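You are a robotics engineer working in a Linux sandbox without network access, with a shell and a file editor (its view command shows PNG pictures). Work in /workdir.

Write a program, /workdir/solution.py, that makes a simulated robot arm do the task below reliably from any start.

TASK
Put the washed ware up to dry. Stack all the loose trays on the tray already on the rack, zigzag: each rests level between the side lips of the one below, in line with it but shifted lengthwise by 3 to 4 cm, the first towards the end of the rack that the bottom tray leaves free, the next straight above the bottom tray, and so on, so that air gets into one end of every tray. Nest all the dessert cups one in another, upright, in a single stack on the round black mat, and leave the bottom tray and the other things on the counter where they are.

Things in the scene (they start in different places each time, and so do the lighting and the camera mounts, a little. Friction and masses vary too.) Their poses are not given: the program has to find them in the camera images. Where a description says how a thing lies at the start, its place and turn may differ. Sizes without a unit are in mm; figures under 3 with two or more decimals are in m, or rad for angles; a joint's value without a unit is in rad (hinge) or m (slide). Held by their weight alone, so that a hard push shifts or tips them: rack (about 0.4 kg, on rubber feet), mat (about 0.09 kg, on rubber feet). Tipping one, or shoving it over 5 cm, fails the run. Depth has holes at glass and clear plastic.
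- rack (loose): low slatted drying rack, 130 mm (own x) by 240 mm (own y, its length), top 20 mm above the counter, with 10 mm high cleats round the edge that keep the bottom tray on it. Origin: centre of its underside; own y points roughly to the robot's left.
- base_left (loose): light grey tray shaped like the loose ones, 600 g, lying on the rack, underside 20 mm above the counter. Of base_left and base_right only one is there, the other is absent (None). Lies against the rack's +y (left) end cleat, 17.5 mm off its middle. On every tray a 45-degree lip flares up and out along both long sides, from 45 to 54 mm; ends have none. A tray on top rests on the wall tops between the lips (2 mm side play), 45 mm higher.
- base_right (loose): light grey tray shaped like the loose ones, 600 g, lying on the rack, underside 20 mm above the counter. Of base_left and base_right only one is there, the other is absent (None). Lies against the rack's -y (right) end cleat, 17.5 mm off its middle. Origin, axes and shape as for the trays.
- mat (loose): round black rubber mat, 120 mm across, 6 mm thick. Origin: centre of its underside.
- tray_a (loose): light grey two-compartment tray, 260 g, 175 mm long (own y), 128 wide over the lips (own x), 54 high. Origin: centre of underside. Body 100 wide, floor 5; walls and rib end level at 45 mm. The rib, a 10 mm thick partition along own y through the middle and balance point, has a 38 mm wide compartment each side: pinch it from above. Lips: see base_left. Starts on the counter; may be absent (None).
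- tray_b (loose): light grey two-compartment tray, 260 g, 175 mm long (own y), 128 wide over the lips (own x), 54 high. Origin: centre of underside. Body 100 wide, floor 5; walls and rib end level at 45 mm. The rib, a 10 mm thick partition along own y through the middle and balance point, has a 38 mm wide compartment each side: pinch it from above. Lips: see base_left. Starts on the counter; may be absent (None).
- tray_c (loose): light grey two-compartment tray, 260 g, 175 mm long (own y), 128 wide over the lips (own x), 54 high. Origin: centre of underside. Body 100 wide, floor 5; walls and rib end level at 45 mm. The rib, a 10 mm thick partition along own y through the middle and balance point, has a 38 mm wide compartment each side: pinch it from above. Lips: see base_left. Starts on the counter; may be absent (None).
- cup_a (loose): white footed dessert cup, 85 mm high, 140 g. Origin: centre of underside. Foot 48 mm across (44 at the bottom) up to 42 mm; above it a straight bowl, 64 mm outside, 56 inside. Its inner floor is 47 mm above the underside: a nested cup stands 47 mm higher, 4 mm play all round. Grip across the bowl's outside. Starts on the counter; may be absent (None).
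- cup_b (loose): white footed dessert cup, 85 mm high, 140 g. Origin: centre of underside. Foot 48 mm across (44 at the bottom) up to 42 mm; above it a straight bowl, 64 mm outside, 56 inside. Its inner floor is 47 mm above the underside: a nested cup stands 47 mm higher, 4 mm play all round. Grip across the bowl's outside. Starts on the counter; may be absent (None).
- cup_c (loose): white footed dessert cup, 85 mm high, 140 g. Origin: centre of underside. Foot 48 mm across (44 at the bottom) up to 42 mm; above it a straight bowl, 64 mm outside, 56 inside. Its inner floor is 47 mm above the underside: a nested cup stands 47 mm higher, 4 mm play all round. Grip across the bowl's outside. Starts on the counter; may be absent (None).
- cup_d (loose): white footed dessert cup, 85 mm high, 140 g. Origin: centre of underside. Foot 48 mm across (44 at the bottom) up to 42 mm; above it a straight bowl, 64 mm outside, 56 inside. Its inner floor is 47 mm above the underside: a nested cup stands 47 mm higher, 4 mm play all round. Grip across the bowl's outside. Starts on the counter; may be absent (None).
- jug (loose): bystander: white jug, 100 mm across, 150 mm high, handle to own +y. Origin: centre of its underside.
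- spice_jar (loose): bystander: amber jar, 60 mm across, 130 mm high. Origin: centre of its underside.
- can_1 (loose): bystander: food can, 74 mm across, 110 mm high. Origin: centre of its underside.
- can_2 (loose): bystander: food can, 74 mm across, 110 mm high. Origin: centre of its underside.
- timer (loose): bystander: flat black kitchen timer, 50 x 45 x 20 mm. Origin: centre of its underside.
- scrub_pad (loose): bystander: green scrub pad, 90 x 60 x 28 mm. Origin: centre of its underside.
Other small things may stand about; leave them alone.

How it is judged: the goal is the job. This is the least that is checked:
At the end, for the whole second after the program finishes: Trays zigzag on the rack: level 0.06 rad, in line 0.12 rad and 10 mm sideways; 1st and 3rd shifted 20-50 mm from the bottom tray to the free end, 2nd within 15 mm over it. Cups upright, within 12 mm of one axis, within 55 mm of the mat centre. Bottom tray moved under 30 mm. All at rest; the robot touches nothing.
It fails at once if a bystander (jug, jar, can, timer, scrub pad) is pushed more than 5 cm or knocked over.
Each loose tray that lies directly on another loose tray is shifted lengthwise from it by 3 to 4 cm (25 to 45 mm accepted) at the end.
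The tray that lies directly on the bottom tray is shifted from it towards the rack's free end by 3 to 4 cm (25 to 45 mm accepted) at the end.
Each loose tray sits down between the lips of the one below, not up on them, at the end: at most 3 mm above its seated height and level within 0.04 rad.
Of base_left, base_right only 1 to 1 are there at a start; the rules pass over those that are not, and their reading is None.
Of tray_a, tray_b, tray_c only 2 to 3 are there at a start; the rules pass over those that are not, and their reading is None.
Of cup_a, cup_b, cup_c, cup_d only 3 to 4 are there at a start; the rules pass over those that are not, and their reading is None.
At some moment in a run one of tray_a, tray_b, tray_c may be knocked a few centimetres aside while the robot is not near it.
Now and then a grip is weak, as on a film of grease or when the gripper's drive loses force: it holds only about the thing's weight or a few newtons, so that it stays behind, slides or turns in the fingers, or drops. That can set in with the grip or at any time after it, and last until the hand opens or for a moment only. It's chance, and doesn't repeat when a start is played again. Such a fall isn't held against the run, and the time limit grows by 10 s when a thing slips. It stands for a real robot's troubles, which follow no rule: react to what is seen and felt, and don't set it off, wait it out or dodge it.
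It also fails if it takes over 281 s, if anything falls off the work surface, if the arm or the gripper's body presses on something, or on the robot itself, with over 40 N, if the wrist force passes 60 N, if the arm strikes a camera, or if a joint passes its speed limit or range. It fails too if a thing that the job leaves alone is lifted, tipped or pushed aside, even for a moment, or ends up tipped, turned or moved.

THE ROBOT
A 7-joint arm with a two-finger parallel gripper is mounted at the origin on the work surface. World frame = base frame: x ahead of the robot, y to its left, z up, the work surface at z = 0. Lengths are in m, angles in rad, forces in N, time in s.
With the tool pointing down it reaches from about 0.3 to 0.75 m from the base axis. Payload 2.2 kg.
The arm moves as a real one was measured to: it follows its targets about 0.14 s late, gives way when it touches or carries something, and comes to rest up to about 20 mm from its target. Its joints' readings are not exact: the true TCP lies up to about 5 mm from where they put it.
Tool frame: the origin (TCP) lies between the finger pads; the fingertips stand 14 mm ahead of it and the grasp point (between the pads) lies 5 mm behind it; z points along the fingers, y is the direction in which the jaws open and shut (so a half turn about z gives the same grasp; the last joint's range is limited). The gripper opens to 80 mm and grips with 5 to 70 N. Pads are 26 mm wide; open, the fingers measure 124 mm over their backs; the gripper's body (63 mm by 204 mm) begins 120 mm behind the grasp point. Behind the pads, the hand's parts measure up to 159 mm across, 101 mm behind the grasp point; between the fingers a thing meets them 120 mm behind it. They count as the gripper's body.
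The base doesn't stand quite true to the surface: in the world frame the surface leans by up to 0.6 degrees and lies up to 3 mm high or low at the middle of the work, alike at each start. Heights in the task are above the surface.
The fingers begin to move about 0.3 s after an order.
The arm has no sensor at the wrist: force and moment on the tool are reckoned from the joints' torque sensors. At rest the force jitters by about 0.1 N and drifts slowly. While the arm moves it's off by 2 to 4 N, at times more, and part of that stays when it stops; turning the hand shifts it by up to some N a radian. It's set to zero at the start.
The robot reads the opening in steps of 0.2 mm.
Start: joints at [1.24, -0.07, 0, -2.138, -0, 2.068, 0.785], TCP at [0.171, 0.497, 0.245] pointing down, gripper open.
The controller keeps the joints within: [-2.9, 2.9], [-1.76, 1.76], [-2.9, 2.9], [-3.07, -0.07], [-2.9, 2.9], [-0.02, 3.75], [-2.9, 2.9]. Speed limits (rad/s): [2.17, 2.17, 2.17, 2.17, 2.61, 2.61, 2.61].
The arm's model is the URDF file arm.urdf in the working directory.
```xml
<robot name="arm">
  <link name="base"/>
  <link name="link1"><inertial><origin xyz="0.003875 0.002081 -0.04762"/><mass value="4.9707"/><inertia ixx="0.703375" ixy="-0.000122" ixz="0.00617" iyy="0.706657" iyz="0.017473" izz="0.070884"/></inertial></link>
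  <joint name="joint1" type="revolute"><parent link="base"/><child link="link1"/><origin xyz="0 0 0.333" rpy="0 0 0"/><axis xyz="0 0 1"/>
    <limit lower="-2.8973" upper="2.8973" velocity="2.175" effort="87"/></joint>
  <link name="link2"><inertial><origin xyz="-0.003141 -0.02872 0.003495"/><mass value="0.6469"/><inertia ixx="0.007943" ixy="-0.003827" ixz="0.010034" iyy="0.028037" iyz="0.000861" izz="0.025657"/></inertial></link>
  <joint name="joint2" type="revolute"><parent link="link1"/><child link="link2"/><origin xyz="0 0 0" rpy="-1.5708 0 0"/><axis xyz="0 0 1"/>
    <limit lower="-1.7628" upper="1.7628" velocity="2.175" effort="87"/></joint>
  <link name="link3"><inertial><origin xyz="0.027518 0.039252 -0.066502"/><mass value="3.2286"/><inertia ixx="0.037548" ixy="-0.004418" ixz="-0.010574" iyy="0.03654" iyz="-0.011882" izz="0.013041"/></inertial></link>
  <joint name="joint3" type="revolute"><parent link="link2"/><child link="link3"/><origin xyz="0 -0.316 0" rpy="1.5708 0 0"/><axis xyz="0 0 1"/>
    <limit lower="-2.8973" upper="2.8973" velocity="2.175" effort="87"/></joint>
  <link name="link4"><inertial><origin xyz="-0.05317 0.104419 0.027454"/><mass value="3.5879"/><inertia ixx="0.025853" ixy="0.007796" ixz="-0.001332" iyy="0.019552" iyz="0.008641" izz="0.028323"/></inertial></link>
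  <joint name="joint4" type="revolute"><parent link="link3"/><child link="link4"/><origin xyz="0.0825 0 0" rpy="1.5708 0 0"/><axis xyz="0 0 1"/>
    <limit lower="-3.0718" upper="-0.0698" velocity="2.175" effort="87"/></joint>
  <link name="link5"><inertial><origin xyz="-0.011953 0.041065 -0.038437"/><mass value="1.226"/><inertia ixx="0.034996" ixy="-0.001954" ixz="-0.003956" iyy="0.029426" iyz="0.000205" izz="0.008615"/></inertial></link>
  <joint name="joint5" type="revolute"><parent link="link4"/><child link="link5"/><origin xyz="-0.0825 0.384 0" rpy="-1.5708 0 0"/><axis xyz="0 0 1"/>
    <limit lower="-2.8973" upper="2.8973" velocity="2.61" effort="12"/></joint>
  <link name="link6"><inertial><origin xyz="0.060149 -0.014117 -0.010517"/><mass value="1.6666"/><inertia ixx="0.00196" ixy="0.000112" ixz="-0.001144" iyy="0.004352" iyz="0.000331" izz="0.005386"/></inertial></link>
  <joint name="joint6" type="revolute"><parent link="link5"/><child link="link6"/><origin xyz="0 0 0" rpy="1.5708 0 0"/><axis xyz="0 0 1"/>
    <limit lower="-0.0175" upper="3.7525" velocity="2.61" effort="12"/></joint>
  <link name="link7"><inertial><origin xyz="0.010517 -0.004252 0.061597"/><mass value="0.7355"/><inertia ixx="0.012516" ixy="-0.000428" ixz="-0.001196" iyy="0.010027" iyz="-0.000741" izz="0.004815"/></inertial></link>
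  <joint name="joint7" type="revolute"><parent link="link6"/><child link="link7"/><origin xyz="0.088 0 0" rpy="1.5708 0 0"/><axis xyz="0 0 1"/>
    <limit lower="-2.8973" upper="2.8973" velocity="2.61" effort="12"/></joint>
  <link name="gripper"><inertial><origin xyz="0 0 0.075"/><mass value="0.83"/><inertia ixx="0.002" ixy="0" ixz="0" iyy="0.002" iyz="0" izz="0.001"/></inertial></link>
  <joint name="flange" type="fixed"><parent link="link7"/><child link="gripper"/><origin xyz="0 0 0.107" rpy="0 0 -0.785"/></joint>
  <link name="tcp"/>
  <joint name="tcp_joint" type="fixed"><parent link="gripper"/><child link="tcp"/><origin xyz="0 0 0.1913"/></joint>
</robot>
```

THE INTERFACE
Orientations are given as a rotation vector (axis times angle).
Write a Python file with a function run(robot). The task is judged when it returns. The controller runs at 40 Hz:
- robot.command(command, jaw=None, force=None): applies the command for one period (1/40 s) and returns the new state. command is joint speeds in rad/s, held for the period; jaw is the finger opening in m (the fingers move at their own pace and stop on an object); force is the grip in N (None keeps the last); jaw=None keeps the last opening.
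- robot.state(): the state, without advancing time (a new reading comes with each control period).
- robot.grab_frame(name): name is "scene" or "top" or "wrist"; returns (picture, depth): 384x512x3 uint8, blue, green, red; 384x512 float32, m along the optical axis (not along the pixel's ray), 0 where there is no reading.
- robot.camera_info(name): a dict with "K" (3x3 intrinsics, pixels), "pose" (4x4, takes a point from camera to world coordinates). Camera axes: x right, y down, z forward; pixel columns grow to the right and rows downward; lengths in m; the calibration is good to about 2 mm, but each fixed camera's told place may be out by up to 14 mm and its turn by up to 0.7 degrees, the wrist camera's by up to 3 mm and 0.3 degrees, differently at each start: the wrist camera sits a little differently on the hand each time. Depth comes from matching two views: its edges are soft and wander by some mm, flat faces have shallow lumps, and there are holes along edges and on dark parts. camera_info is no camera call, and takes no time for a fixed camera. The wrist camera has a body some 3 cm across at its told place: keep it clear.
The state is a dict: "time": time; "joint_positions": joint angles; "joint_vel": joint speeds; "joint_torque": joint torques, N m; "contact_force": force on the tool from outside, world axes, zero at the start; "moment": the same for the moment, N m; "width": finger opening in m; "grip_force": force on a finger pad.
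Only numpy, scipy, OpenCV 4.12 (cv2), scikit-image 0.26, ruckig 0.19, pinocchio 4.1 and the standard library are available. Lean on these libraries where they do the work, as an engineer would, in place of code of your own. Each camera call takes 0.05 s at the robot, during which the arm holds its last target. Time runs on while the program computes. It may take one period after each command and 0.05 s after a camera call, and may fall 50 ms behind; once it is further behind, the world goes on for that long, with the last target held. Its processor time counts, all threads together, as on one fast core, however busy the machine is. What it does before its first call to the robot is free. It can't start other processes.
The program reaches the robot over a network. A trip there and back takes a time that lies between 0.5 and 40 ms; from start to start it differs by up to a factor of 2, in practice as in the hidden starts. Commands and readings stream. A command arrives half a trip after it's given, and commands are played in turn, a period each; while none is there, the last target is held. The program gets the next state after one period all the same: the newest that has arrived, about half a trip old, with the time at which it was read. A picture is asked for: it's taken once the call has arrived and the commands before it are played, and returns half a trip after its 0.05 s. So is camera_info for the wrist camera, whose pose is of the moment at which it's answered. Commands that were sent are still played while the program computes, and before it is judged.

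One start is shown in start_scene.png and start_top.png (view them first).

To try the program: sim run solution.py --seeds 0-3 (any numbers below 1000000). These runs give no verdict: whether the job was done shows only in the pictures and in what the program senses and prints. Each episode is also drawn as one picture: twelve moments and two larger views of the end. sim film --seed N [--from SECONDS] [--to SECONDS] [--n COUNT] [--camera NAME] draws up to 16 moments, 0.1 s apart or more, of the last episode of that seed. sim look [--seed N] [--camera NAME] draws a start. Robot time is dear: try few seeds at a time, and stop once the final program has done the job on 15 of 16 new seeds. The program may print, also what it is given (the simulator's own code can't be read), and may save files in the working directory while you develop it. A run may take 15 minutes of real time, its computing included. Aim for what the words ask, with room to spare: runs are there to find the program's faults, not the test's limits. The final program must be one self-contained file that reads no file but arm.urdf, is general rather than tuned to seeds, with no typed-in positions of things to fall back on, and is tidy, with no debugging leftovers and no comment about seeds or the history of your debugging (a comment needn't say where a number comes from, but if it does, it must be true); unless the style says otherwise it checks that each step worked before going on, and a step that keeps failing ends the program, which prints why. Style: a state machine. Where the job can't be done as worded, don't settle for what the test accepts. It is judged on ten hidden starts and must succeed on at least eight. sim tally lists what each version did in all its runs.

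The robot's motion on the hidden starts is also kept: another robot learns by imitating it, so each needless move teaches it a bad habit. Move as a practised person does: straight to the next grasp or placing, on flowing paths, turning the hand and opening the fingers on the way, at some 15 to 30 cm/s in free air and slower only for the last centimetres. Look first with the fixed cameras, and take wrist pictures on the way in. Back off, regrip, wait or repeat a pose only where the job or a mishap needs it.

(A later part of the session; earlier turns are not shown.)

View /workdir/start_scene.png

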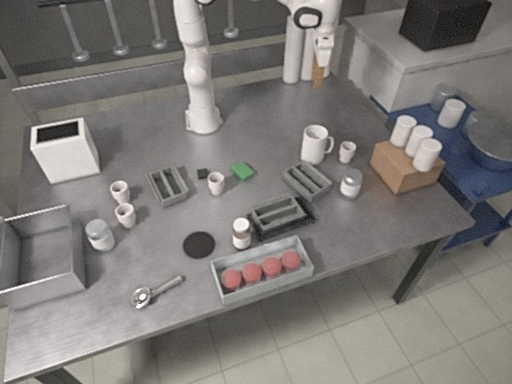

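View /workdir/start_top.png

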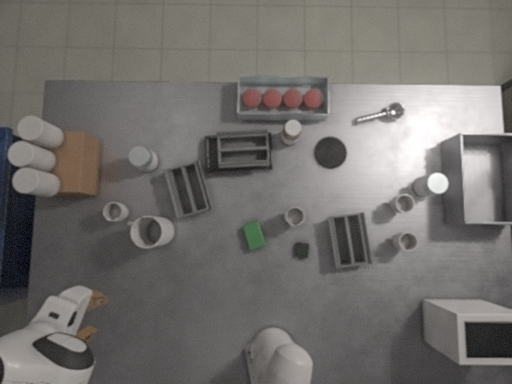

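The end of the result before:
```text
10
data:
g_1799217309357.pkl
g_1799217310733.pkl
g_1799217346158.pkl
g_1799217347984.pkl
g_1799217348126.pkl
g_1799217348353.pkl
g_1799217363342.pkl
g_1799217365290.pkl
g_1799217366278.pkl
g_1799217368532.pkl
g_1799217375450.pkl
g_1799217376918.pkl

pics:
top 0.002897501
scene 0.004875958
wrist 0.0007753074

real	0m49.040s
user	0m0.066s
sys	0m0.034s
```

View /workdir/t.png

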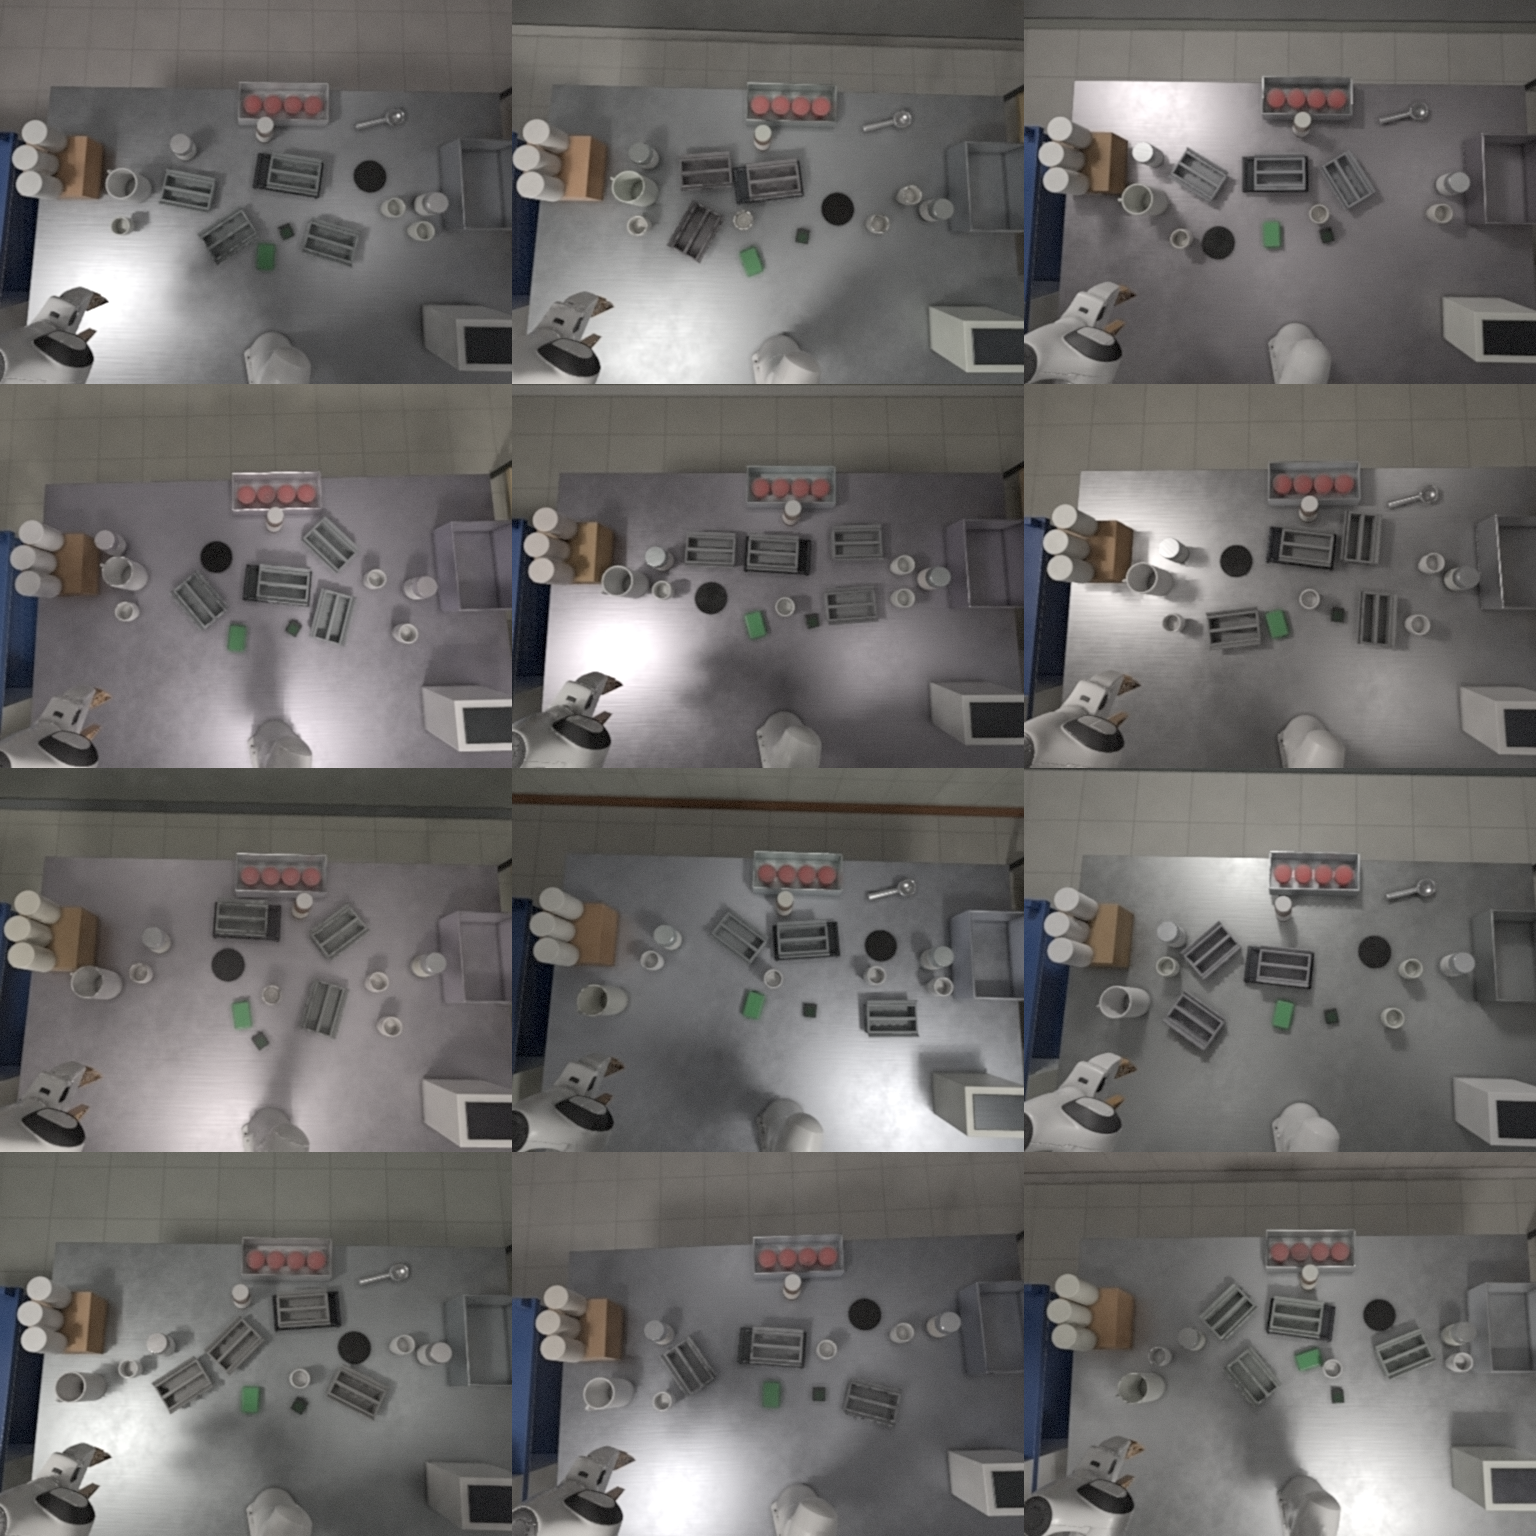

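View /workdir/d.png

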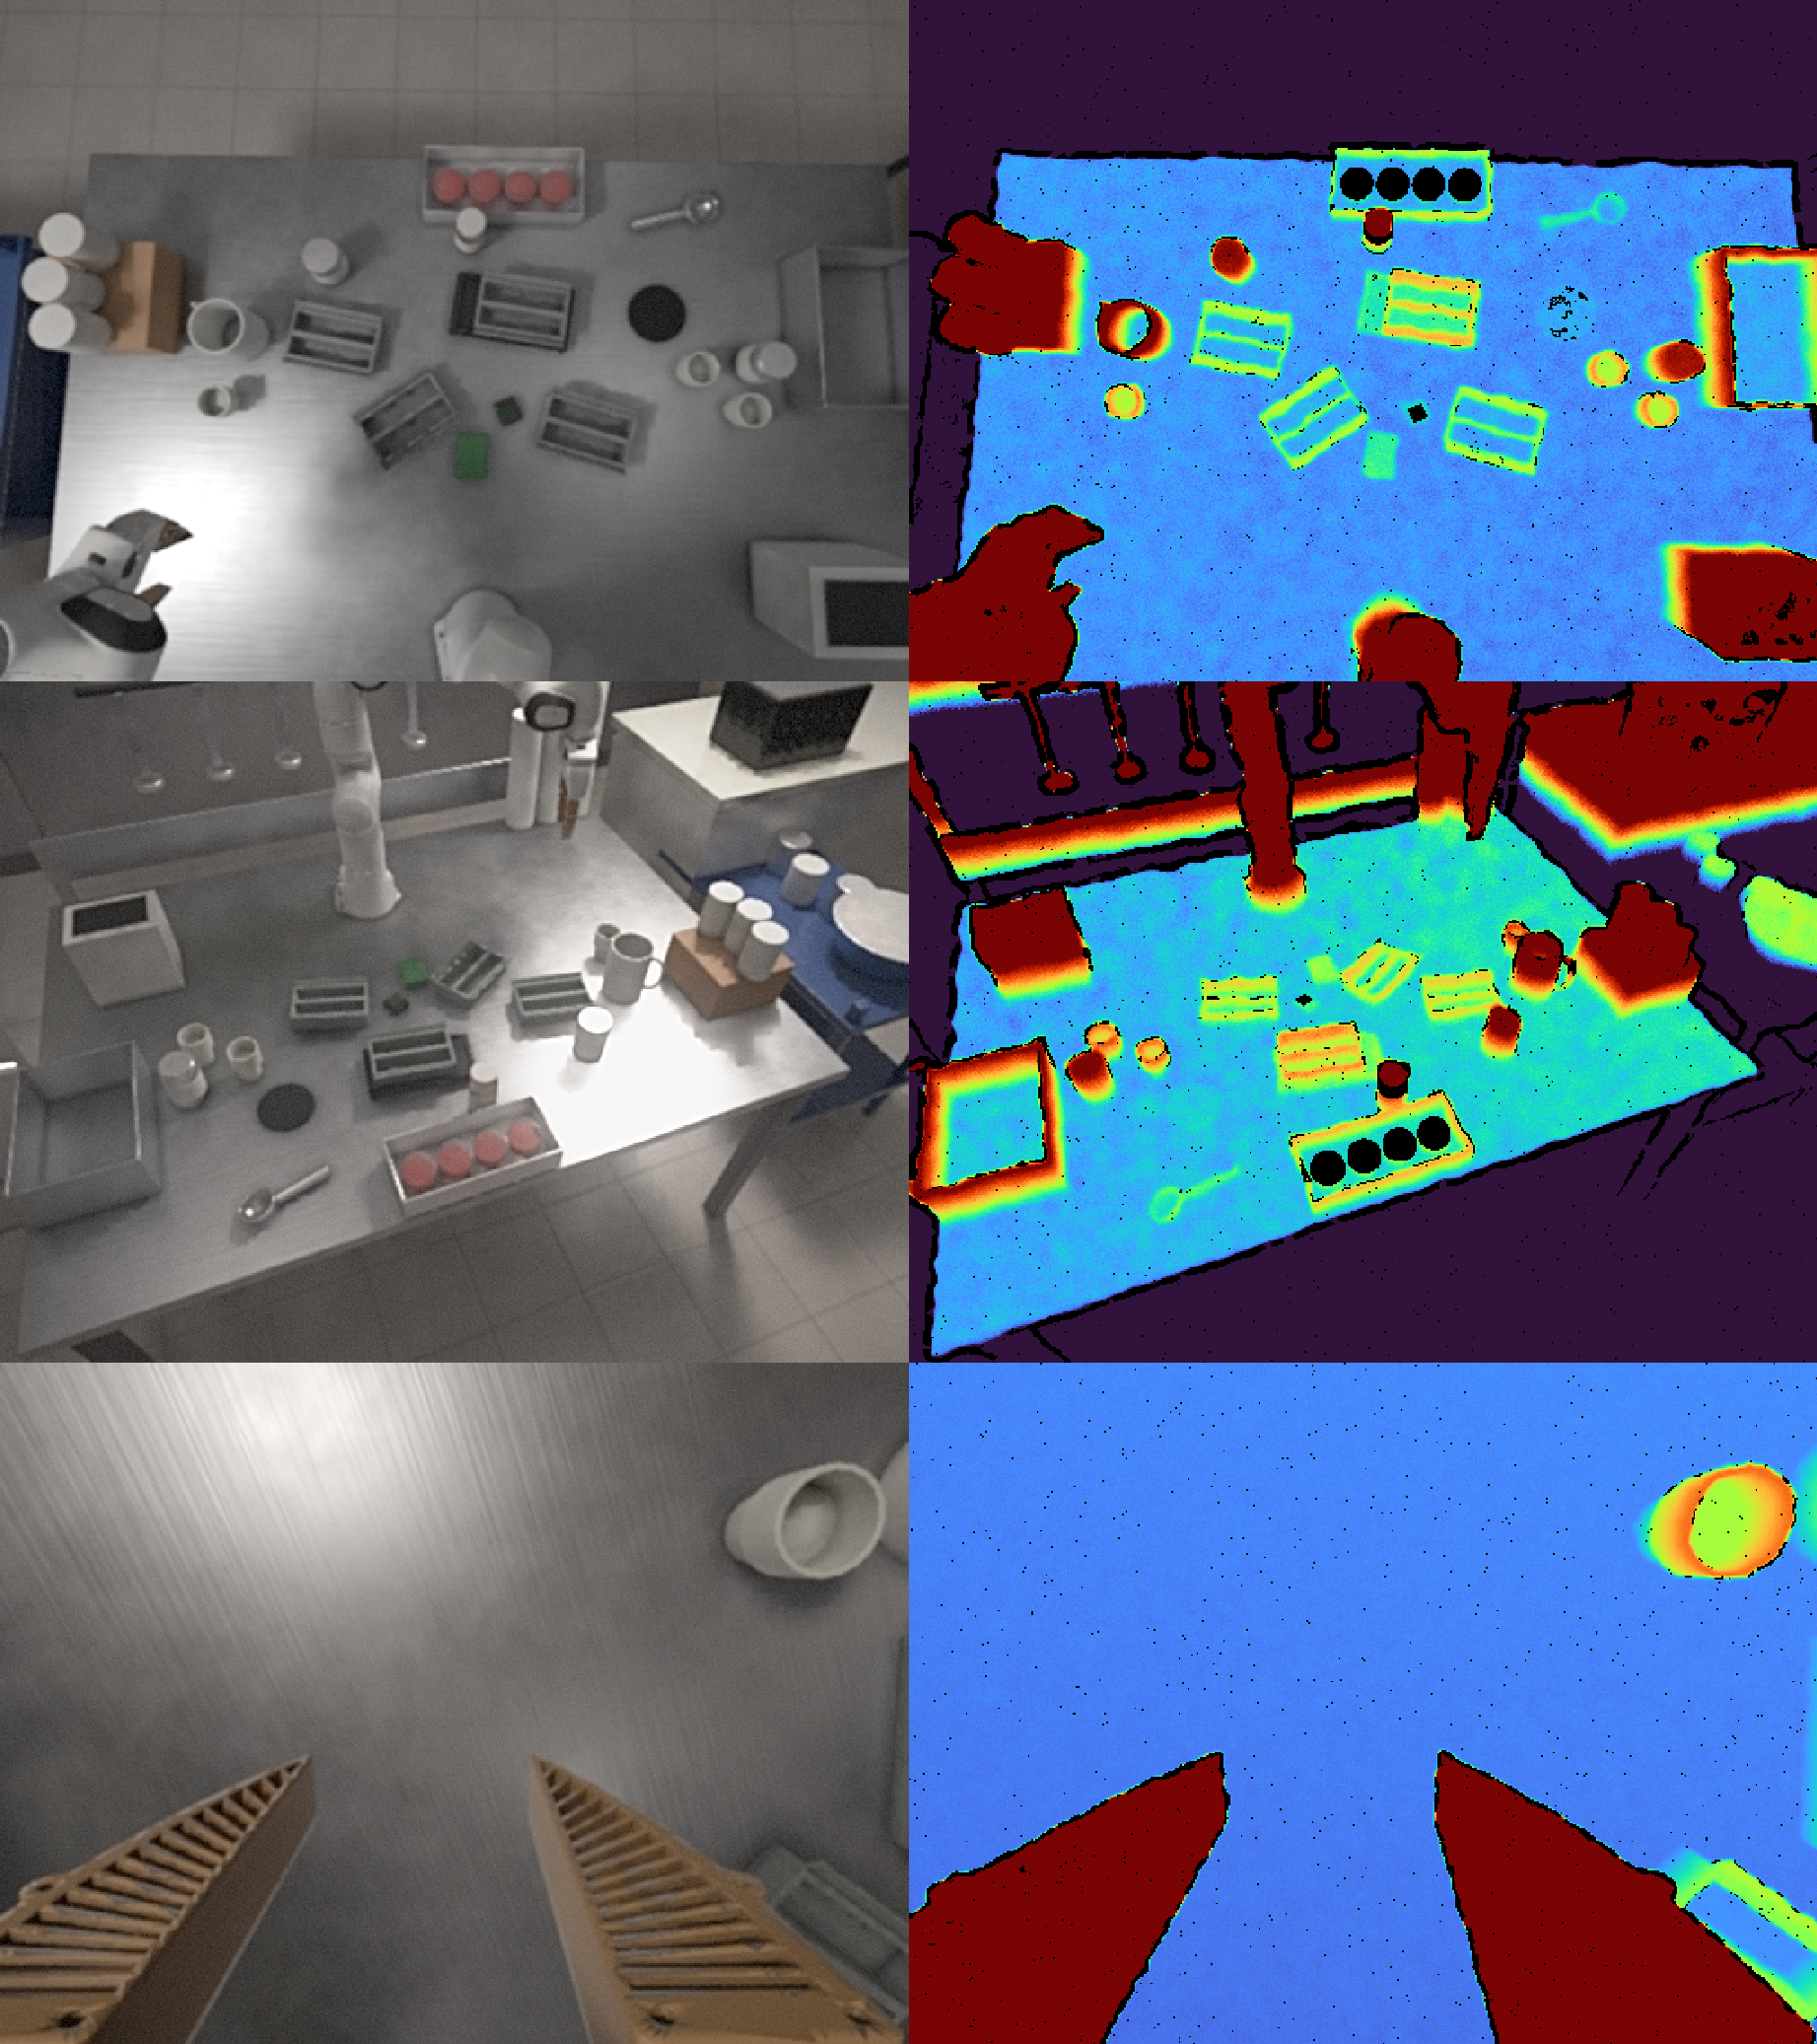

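```bash
cd /workdir; cat > exp1.py <<'E'
import numpy as np, pickle, time, pinocchio as pin
from scipy.spatial.transform import Rotation as Rot
m=pin.buildModelFromUrdf('arm.urdf'); d=m.createData(); fid=m.getFrameId('tcp')
def fk(q):
    pin.framesForwardKinematics(m,d,q); return d.oMf[fid].homogeneous.copy()
def ik(T,q):
    q=q.copy()
    for i in range(4):
        C=fk(q); J=pin.computeFrameJacobian(m,d,q,fid,pin.LOCAL_WORLD_ALIGNED)
        e=np.r_[T[:3,3]-C[:3,3],pin.log3(T[:3,:3]@C[:3,:3].T)]
        Ji=np.linalg.pinv(J); n=np.zeros(7); n[2]=-q[2]*.3
        q+=Ji@e+(np.eye(7)-Ji@J)@n
    return q
def pose(x):
    T=np.eye(4); T[:3,3]=x[:3]; T[:3,:3]=Rot.from_euler('z',x[3]).as_matrix()@np.diag([1,-1,-1]); return T
def run(robot):
    s=robot.state(); qt=s['joint_positions'].copy(); log=[]; pics=[]
    T=fk(qt); x=np.r_[T[:3,3],np.arctan2(T[1,0],T[0,0])]
    def step(xx,jaw=None):
        nonlocal qt,s
        q=ik(pose(xx),qt); s=robot.command((q-qt)*40,jaw=jaw); qt=q; log.append((qt.copy(),s))
    def pic():
        t0=s['time']; f=robot.grab_frame('wrist'); s1=robot.state(); i=robot.camera_info('wrist'); pics.append((f,i,s,s1,robot.state(),len(log)))
    def go(g,T,hold=1.,jaw=None,mid=False):
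        nonlocal x
        g=np.array(g);n=int(T*40)
        for i in range(1,n+1):
            u=i/n; step(x+(g-x)*(10*u**3-15*u**4+6*u**5),jaw)
            if mid and i==n//2: pic()
        x=g
        for i in range(int(hold*40)): step(x,jaw)
        pic()
    go([.46,.33,.25,1.57],2.5)
    go([.46,.33,.16,1.57],1,jaw=.028)
    go([.55,-.02,.25,1.57],2.5,mid=True)
    go([.55,-.02,.16,1.57],1)
    go([.555,-.02,.16,1.57],.5)
    go([.555,-.015,.16,1.57],.5)
    go([.55,-.02,.16,1.57],.5)
    go([.55,-.02,.16,-1.57],2.8,jaw=.08)
    go([.42,-.38,.2,-.7],2.5,mid=True)
    go([.42,-.38,.16,-.7],.7,jaw=0)
    pickle.dump((log,pics),open('data/e1.pkl','wb'))
E
sim run exp1.py --seeds 0; cat > a1.py <<'E'
from exp1 import *
import cv2
np.set_printoptions(precision=4,suppress=True,linewidth=170)
log,pics=pickle.load(open('data/e1.pkl','rb'))
for f,i,s,s1,s2,n in pics:
    H=np.linalg.inv(fk(s2['joint_positions']))@i['pose']
    print('t',s['time'],s1['time'],s2['time'],'cam',H[:3,3],Rot.from_matrix(H[:3,:3]).as_rotvec())
    print('   dq',(s['joint_positions']-log[n-1][0])*1000,'dx',(fk(s['joint_positions'])-fk(log[n-1][0]))[:3,3]*1000,s['contact_force'],s['width'])
print(H)
import importlib.util; print(importlib.util.find_spec('matplotlib'))
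cv2.imwrite('t.png',np.vstack([np.hstack([p[0][0] for p in pics[i*3:i*3+3]]) for i in range(4)]))
E
python3 a1.py
```

View /workdir/t.png

```text
seed 0: ran (26.6 s)
  peaks (forces smoothed over 0.04 s; joint_speed as a share of its limit): {'wrist_N': 1.43, 'joint_speed': 0.8}
seed 0 drawn, picture: /workdir/pics/film_13_0.png
1 run
t 3.5 3.5667 3.5667 cam [ 0.0776  0.0158 -0.1703] [-0.2074 -0.2089  1.5604]
   dq [ 13.5453 -13.4147 -14.7785 -27.5179   0.0063  24.9773  11.9107] dx [-1.4827 -1.9648 -3.1049] [-2.6326  0.2975 -1.0689] 0.080472
t 5.5667 5.625 5.6333 cam [ 0.0776  0.0158 -0.1703] [-0.2074 -0.2089  1.5604]
   dq [ 13.5458   9.9915 -14.78     8.5538   0.0099 -10.8796  11.9093] dx [-0.1765 -1.3511 -2.8387] [-4.3418  0.0211 -0.6444] 0.028055999999999998
t 6.8833 6.9417 6.95 cam [ 0.0776  0.0158 -0.1703] [-0.2074 -0.2089  1.5604]
   dq [76.0507 62.1442 -6.5126 32.1372  0.2143 30.3832 80.418 ] dx [  2.131   40.0809 -16.164 ] [-1.8836  0.9869 -0.1689] 0.028055999999999998
t 9.2 9.2667 9.2667 cam [ 0.0776  0.0158 -0.1703] [-0.2074 -0.2089  1.5604]
   dq [ 15.3522 -12.5015 -14.4757 -26.1694   0.0064  25.4638  12.9835] dx [-1.8357  0.5647 -3.112 ] [-3.5293  0.4283  0.0425] 0.028055999999999998
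t 11.2667 11.325 11.3333 cam [ 0.0776  0.0158 -0.1703] [-0.2074 -0.2089  1.5604]
   dq [ 15.3549  11.9173 -14.4786  10.3988   0.0097 -10.3203  12.9805] dx [-0.1611  0.2548 -2.9204] [-3.326   0.7383  0.1898] 0.028055999999999998
t 12.8333 12.8917 12.9 cam [ 0.0776  0.0158 -0.1703] [-0.2074 -0.2089  1.5604]
   dq [ 15.0258  -1.77   -14.4657  -7.833    0.0076  -3.6816  12.6532] dx [-4.5358  0.2389 -2.744 ] [-2.4393  0.629  -0.1989] 0.028055999999999998
t 14.4 14.4667 14.4667 cam [ 0.0776  0.0158 -0.1703] [-0.2074 -0.2089  1.5604]
   dq [ 6.0271 -1.3389 -8.1449 -7.254   0.0114 -3.8266  3.653 ] dx [-4.4191 -1.1776 -2.7474] [-4.7914  0.7056 -0.3294] 0.028055999999999998
t 15.9667 16.025 16.0333 cam [ 0.0776  0.0158 -0.1703] [-0.2074 -0.2089  1.5604]
   dq [11.266  11.9171 -8.1441 10.3951  0.0097 -8.2214 12.9835] dx [ 0.5099  1.5717 -2.7485] [-4.4262  0.1965  0.0875] 0.028055999999999998
t 19.8333 19.8917 19.9 cam [ 0.0776  0.0158 -0.1703] [-0.2074 -0.2088  1.5604]
   dq [  9.0631  11.9154  -8.1428  10.3966   0.0087  -8.2192 -17.9964] dx [ 0.4696  0.3596 -2.7467] [  0.2098 -16.1495  -1.002 ] 0.079968
t 21.15 21.2167 21.2167 cam [ 0.0776  0.0158 -0.1703] [-0.2074 -0.2088  1.5604]
   dq [ 81.1011  46.8247  -4.3208  26.5569  -0.0022  18.7071 180.4814] dx [ 24.0596  34.3932 -11.4936] [  1.9789 -14.8511   0.0688] 0.079968
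t 23.4667 23.525 23.5333 cam [ 0.0776  0.0158 -0.1703] [-0.2074 -0.2089  1.5604]
   dq [ 16.4947 -10.0948 -13.4092 -23.9383   0.0093  23.5295  14.4346] dx [-0.5567  2.6824 -3.0728] [  5.3071 -11.9204  -1.0297] 0.079968
t 25.2333 25.2917 25.3 cam [ 0.0776  0.0158 -0.1703] [-0.2074 -0.2088  1.5604]
   dq [ 16.4984   9.8241 -13.4095   8.758    0.0096 -11.9452  14.4304] dx [ 0.1553  1.8498 -2.7488] [  4.2649 -12.409    0.2746] 0.000504
[[ 0.0002 -0.9651 -0.262   0.0776]
 [ 1.      0.0005 -0.0009  0.0158]
 [ 0.001  -0.262   0.9651 -0.1703]
 [ 0.      0.      0.      1.    ]]
None
```

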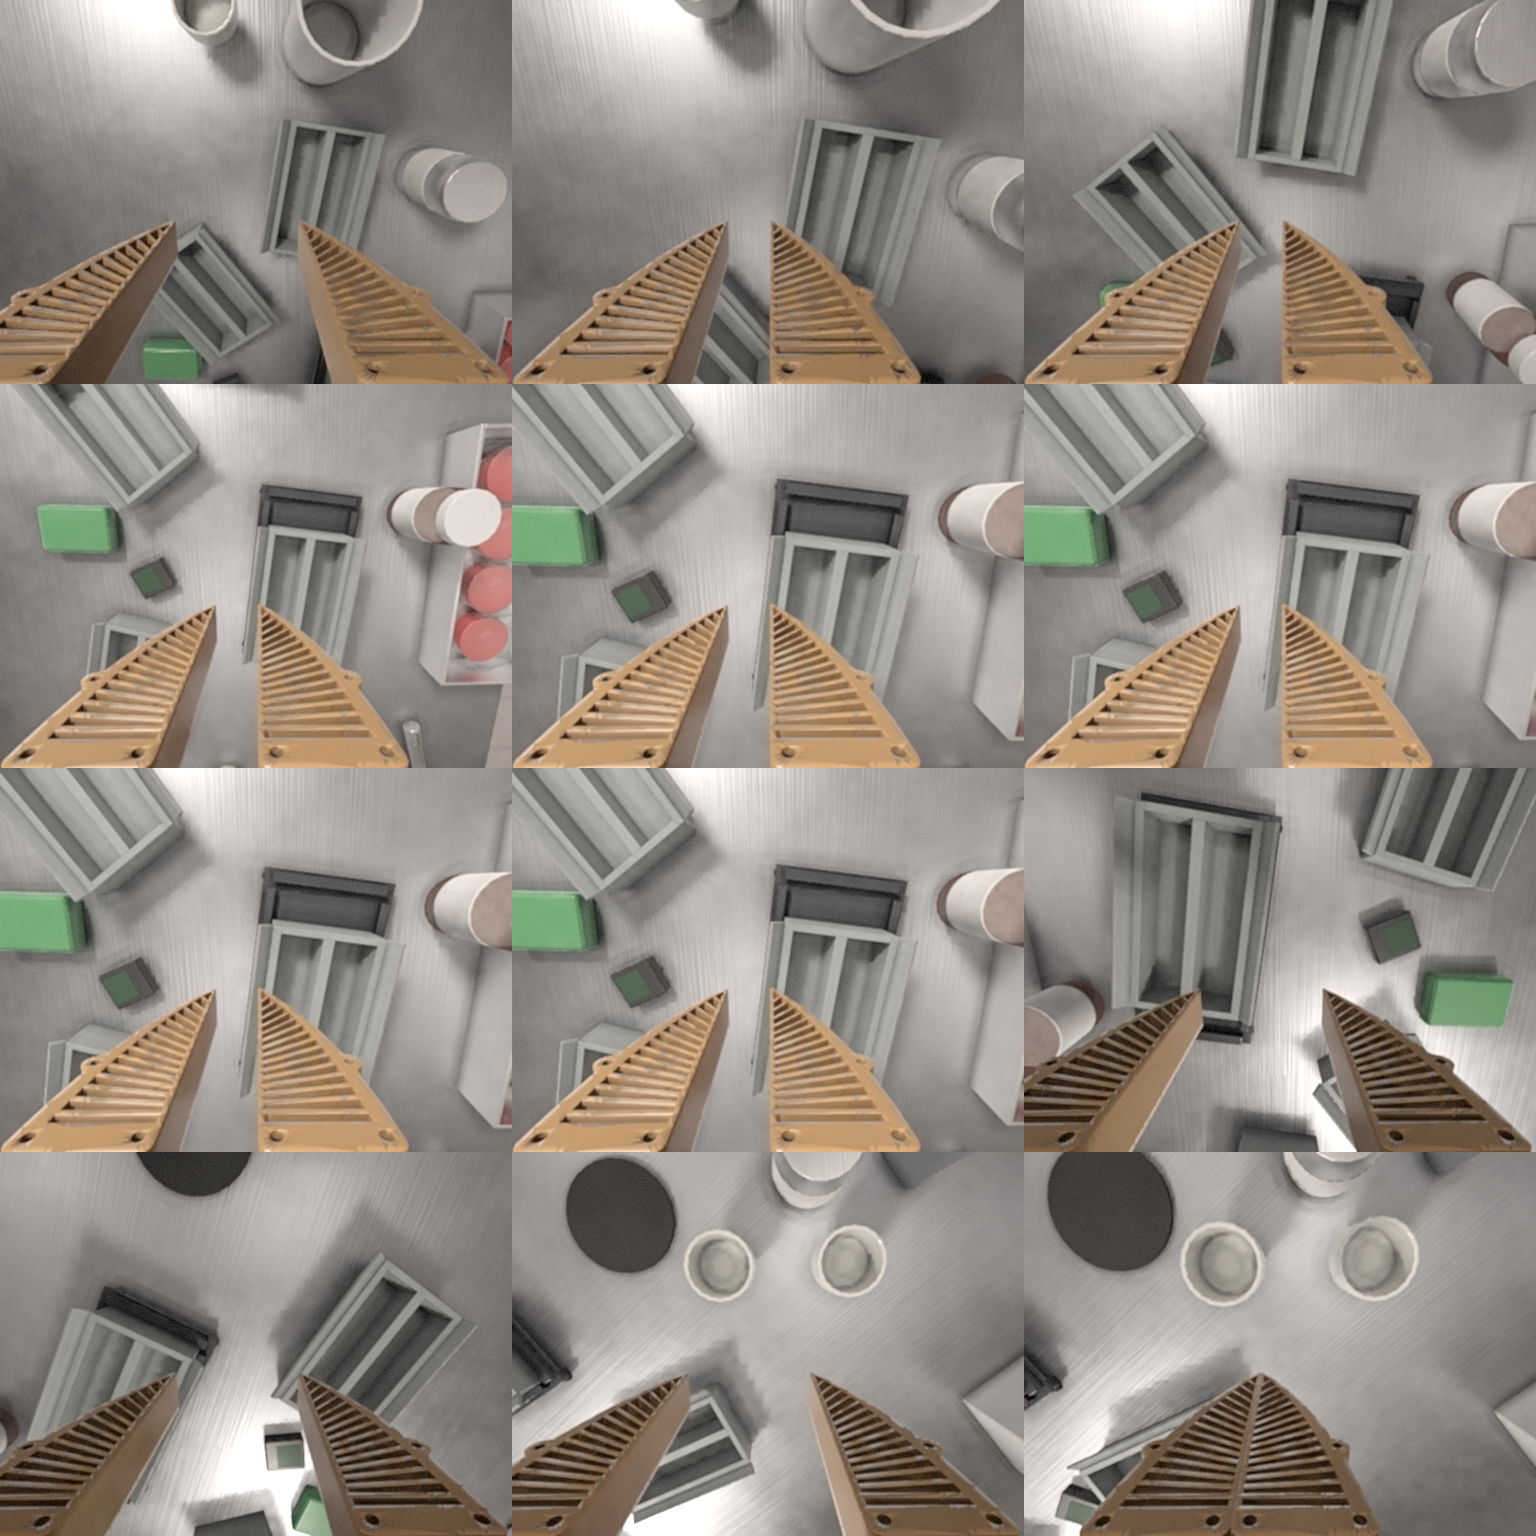

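```bash
cd /workdir; cat > plot.py <<'E'
import numpy as np, cv2
def plot(name,t,panels,W=1500,H=230):
    out=[];cols=[(0,0,220),(0,150,0),(220,0,0),(0,160,200),(200,0,200),(160,160,0),(0,0,0)]
    for lab,Y,*lim in panels:
        Y=np.asarray(Y,float).reshape(len(t),-1); lo,hi=lim if lim else (np.nanmin(Y),np.nanmax(Y)+1e-9)
        im=np.full((H,W,3),255,'u1'); X=60+(t-t[0])/(t[-1]-t[0])*(W-70)
        for g in np.linspace(lo,hi,5):
            y=int(H-15-(g-lo)/(hi-lo)*(H-30)); cv2.line(im,(60,y),(W,y),(210,)*3); cv2.putText(im,'%.3g'%g,(0,y+4),0,.4,(0,0,0))
        for g in np.arange(np.ceil(t[0]),t[-1],max(1,int((t[-1]-t[0])/30))):
            x=int(np.interp(g,t,X)); cv2.line(im,(x,0),(x,H),(225,)*3); cv2.putText(im,'%d'%g,(x,H-2),0,.35,(0,0,0))
        for k in range(Y.shape[1]):
            cv2.polylines(im,[np.c_[X,H-15-(np.clip(Y[:,k],lo,hi)-lo)/(hi-lo)*(H-30)].astype('i4')],False,cols[k],1,cv2.LINE_AA)
        cv2.putText(im,lab,(70,14),0,.5,(0,0,0)); out.append(im)
    cv2.imwrite(name,np.vstack(out))
E
cat > a2.py <<'E'
from exp1 import *
from plot import plot
np.set_printoptions(precision=3,suppress=True,linewidth=170)
log,pics=pickle.load(open('data/e1.pkl','rb'))
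t=np.array([s['time'] for _,s in log]);qt=np.array([q for q,_ in log]);q=np.array([s['joint_positions'] for _,s in log]);qd=np.array([s['joint_vel'] for _,s in log])
vt=np.gradient(qt,axis=0)*40
Kq=np.diag([40,30,50,25,35,25,10]);Kx=np.diag([750,750,750,15,15,15])
tau=[];
for a,b in zip(qt,q):
    J=pin.computeFrameJacobian(m,d,b,fid,pin.LOCAL_WORLD_ALIGNED)
    tau.append((Kq+J.T@Kx@J)@(a-b))
ex=np.array([(fk(b)-fk(a))[:3,3] for a,b in zip(qt,q)])*1e3
plot('t.png',t,[('vt',vt),('qt-q',(qt-q)*1e3,-60,60),('qt-q-.14v',(qt-q-.14*qd)*1e3,-40,40),('tau',tau,-8,8),('ex',ex,-10,10),('F',[s['contact_force'] for _,s in log]),('w',[s['width'] for _,s in log])])
for j in range(7):
    k=abs(qd[:,j])>.03
    if k.sum()>10:
        A=np.c_[qd[k,j],np.sign(qd[k,j]),np.ones(k.sum()),np.gradient(vt[:,j])[k]*40]; c=np.linalg.lstsq(A,(qt-q)[k,j],rcond=None)[0]; print(j,c,np.std(A@c-(qt-q)[k,j]))
E
python3 a2.py
```

View /workdir/t.png

```text
0 [ 0.126  0.007 -0.007  0.008] 0.004526803543716265
1 [ 0.168  0.023 -0.017  0.023] 0.01272513032137329
3 [0.16  0.025 0.002 0.014] 0.01179366262494581
5 [ 0.158  0.017 -0.004  0.01 ] 0.007757710711032766
6 [0.15  0.013 0.004 0.007] 0.004157577472185671
```

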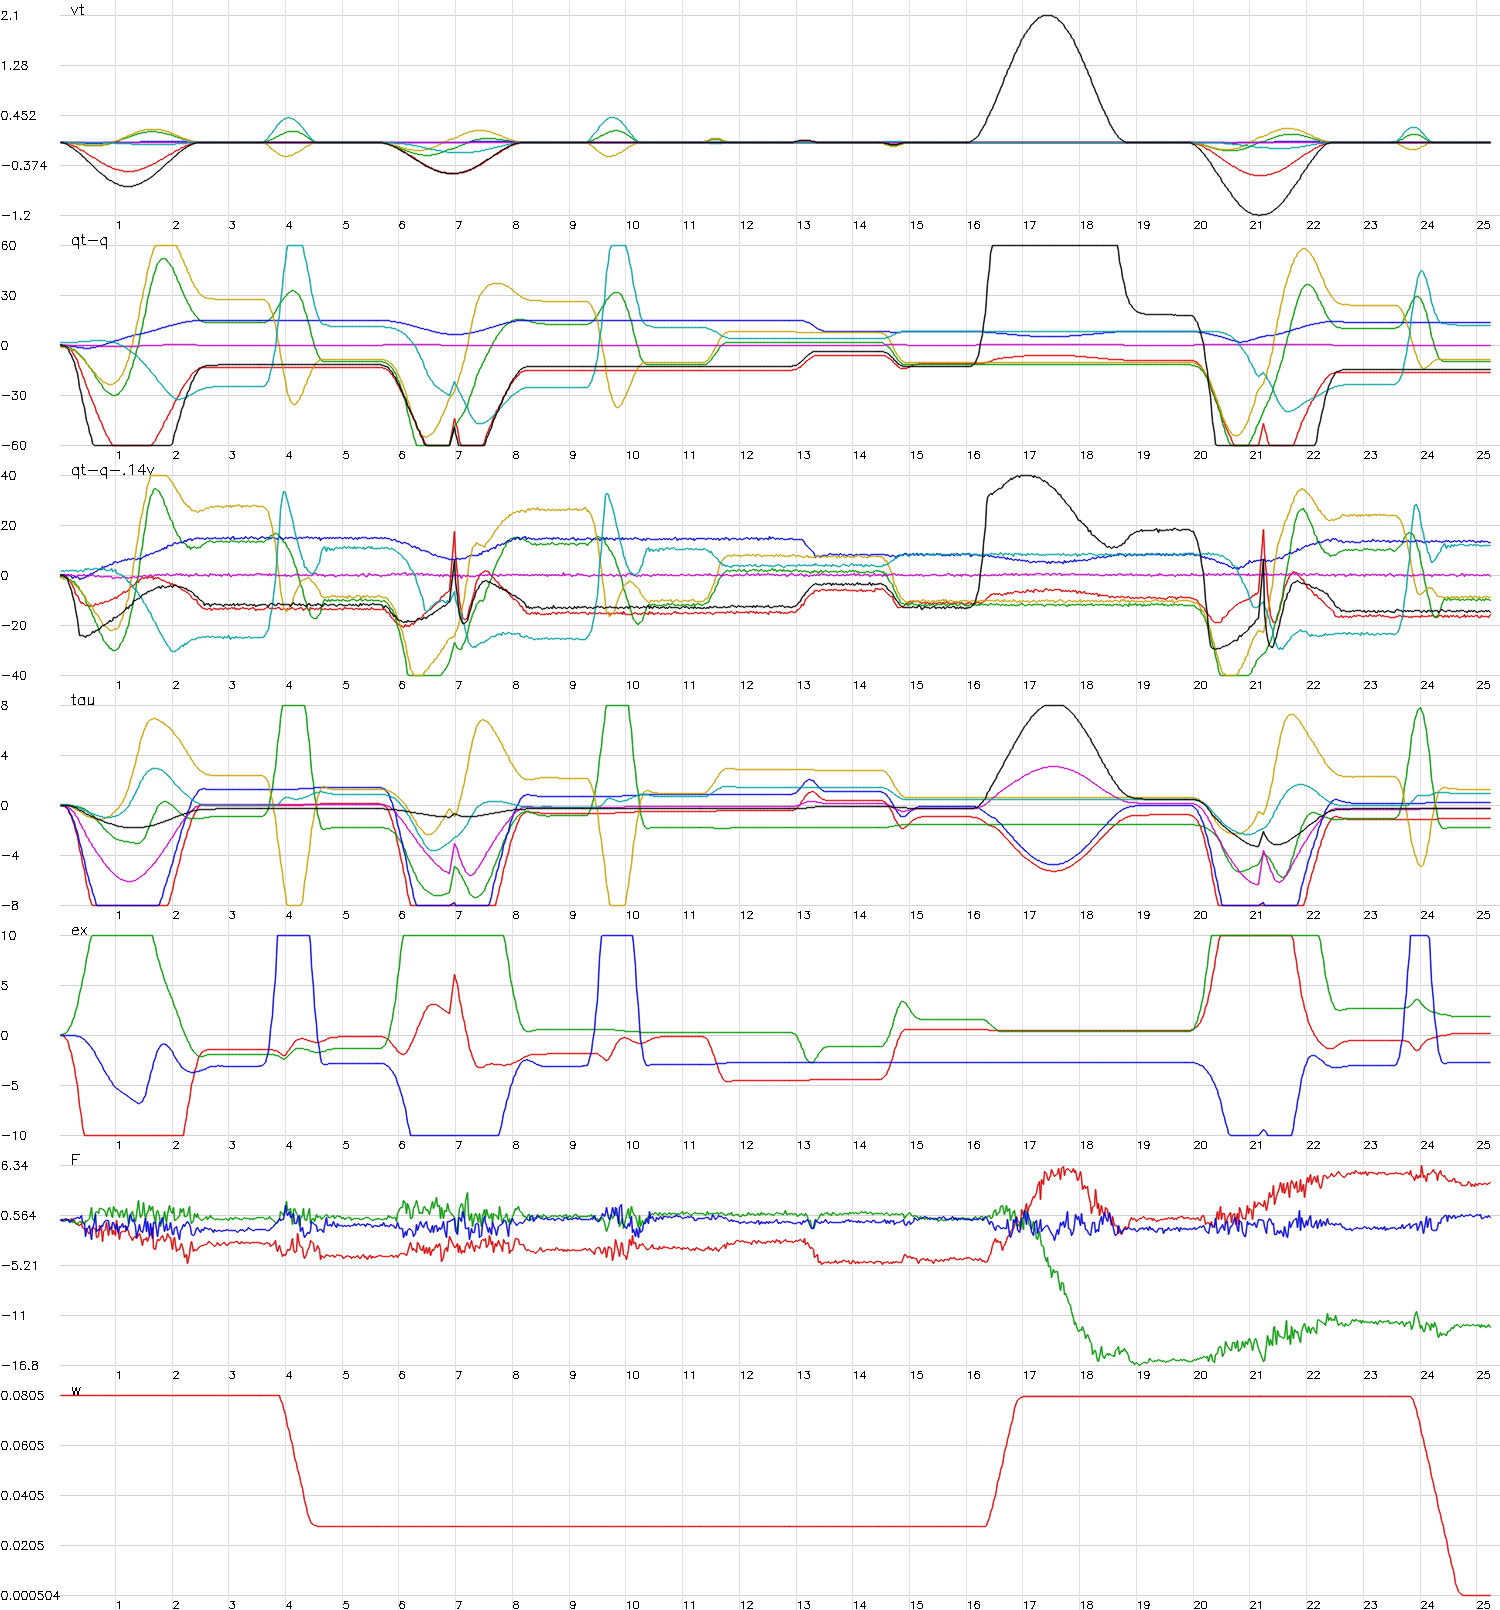

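```bash
cd /workdir; cat > a3.py <<'E'
from exp1 import *
import cv2
log,pics=pickle.load(open('data/e1.pkl','rb'))
def cloud(dep,K,T):
    v,u=np.mgrid[:384,:512]
    P=np.stack([(u-K[0,2])/K[0,0]*dep,(v-K[1,2])/K[1,1]*dep,dep],-1)
    return (P@T[:3,:3].T+T[:3,3])[dep>0]
def sc(A,x0,x1,y0,y1,s=3.5):
    im=np.full((int((y1-y0)*s),int((x1-x0)*s),3),255,'u1')
    for g in range(x0,x1,10): cv2.line(im,(int((g-x0)*s),0),(int((g-x0)*s),9999),(200,200,255) if g%50 else (0,0,255))
    for g in range(y0,y1,10): cv2.line(im,(0,int((y1-g)*s)),(9999,int((y1-g)*s)),(200,200,255) if g%50 else (0,0,255))
    u=((A[:,0]*1e3-x0)*s).astype(int);v=((y1-A[:,1]*1e3)*s).astype(int);k=(u>=0)&(v>=0)&(u<im.shape[1])&(v<im.shape[0]); im[v[k],u[k]]=0
    return im
f,i,*_=pics[8]; P=cloud(f[1],i['K'],i['pose'])
k=(P[:,2]>.055)&(P[:,2]<.085)&(np.hypot(P[:,0]-.59,P[:,1]+.08)<.14)
(c,wh,a)=cv2.minAreaRect((P[k,:2]*1e3).astype('f4')); print(c,wh,a)
a=np.radians(a if wh[0]<wh[1] else a-90);R=Rot.from_euler('z',a).as_matrix(); L=(P-np.r_[np.array(c)/1e3,0])@R
A=sc(L[abs(L[:,1])<.07][:,[0,2]],-130,130,-10,100); B=sc(L[(abs(abs(L[:,0])-.024)<.012)][:,[1,2]],-130,130,-10,100)
f,i,*_=pics[11]; P=cloud(f[1],i['K'],i['pose'])
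k=(P[:,2]>.07)&(P[:,2]<.1)&(np.hypot(P[:,0]-.47,P[:,1]+.46)<.06); c=(P[k].max(0)+P[k].min(0))/2; print(c)
C=sc(np.c_[np.hypot(*(P[:,:2]-c[:2]).T),P[:,2]],-130,130,-10,100)
f,i,s,*_=pics[8]; P=cloud(f[1],i['K'],np.linalg.inv(fk(s['joint_positions']))@i['pose']); P=P[P[:,2]<.03]
D=sc(P[:,[1,2]],-130,130,-130,30);E=sc(P[:,[0,2]],-130,130,-130,30)
cv2.imwrite('t.png',np.hstack([np.vstack([A,B,C])[:1120],np.vstack([D,E])]))
for f,i,*_ in pics:
    P=cloud(f[1],i['K'],i['pose']);k=abs(P[:,2])<.012
    for t in (.006,.003,.002):
        c=np.linalg.lstsq(np.c_[P[k,:2]-[.5,0],np.ones(k.sum())],P[k,2],rcond=None)[0]; k=abs(np.c_[P[:,:2]-[.5,0],np.ones(len(P))]@c-P[:,2])<t
    print(np.round(c,4))
E
python3 a3.py
```

View /workdir/t.png

```text
(583.2747802734375, -47.243316650390625) (211.46682739257812, 216.4276123046875) 82.21945190429688
[ 0.46608473 -0.4593413   0.08499158]
[0.0072 0.0025 0.0036]
[0.0071 0.0029 0.0031]
[0.0076 0.0016 0.0076]
[ 0.0068 -0.0014  0.0036]
[ 0.0067 -0.0011  0.0032]
[ 0.0066 -0.0011  0.0032]
[ 0.0066 -0.0012  0.0032]
[ 0.0066 -0.0011  0.0032]
[0.0172 0.0009 0.0027]
[0.0164 0.0015 0.005 ]
[0.0118 0.001  0.0036]
[0.0121 0.0012 0.0035]
```

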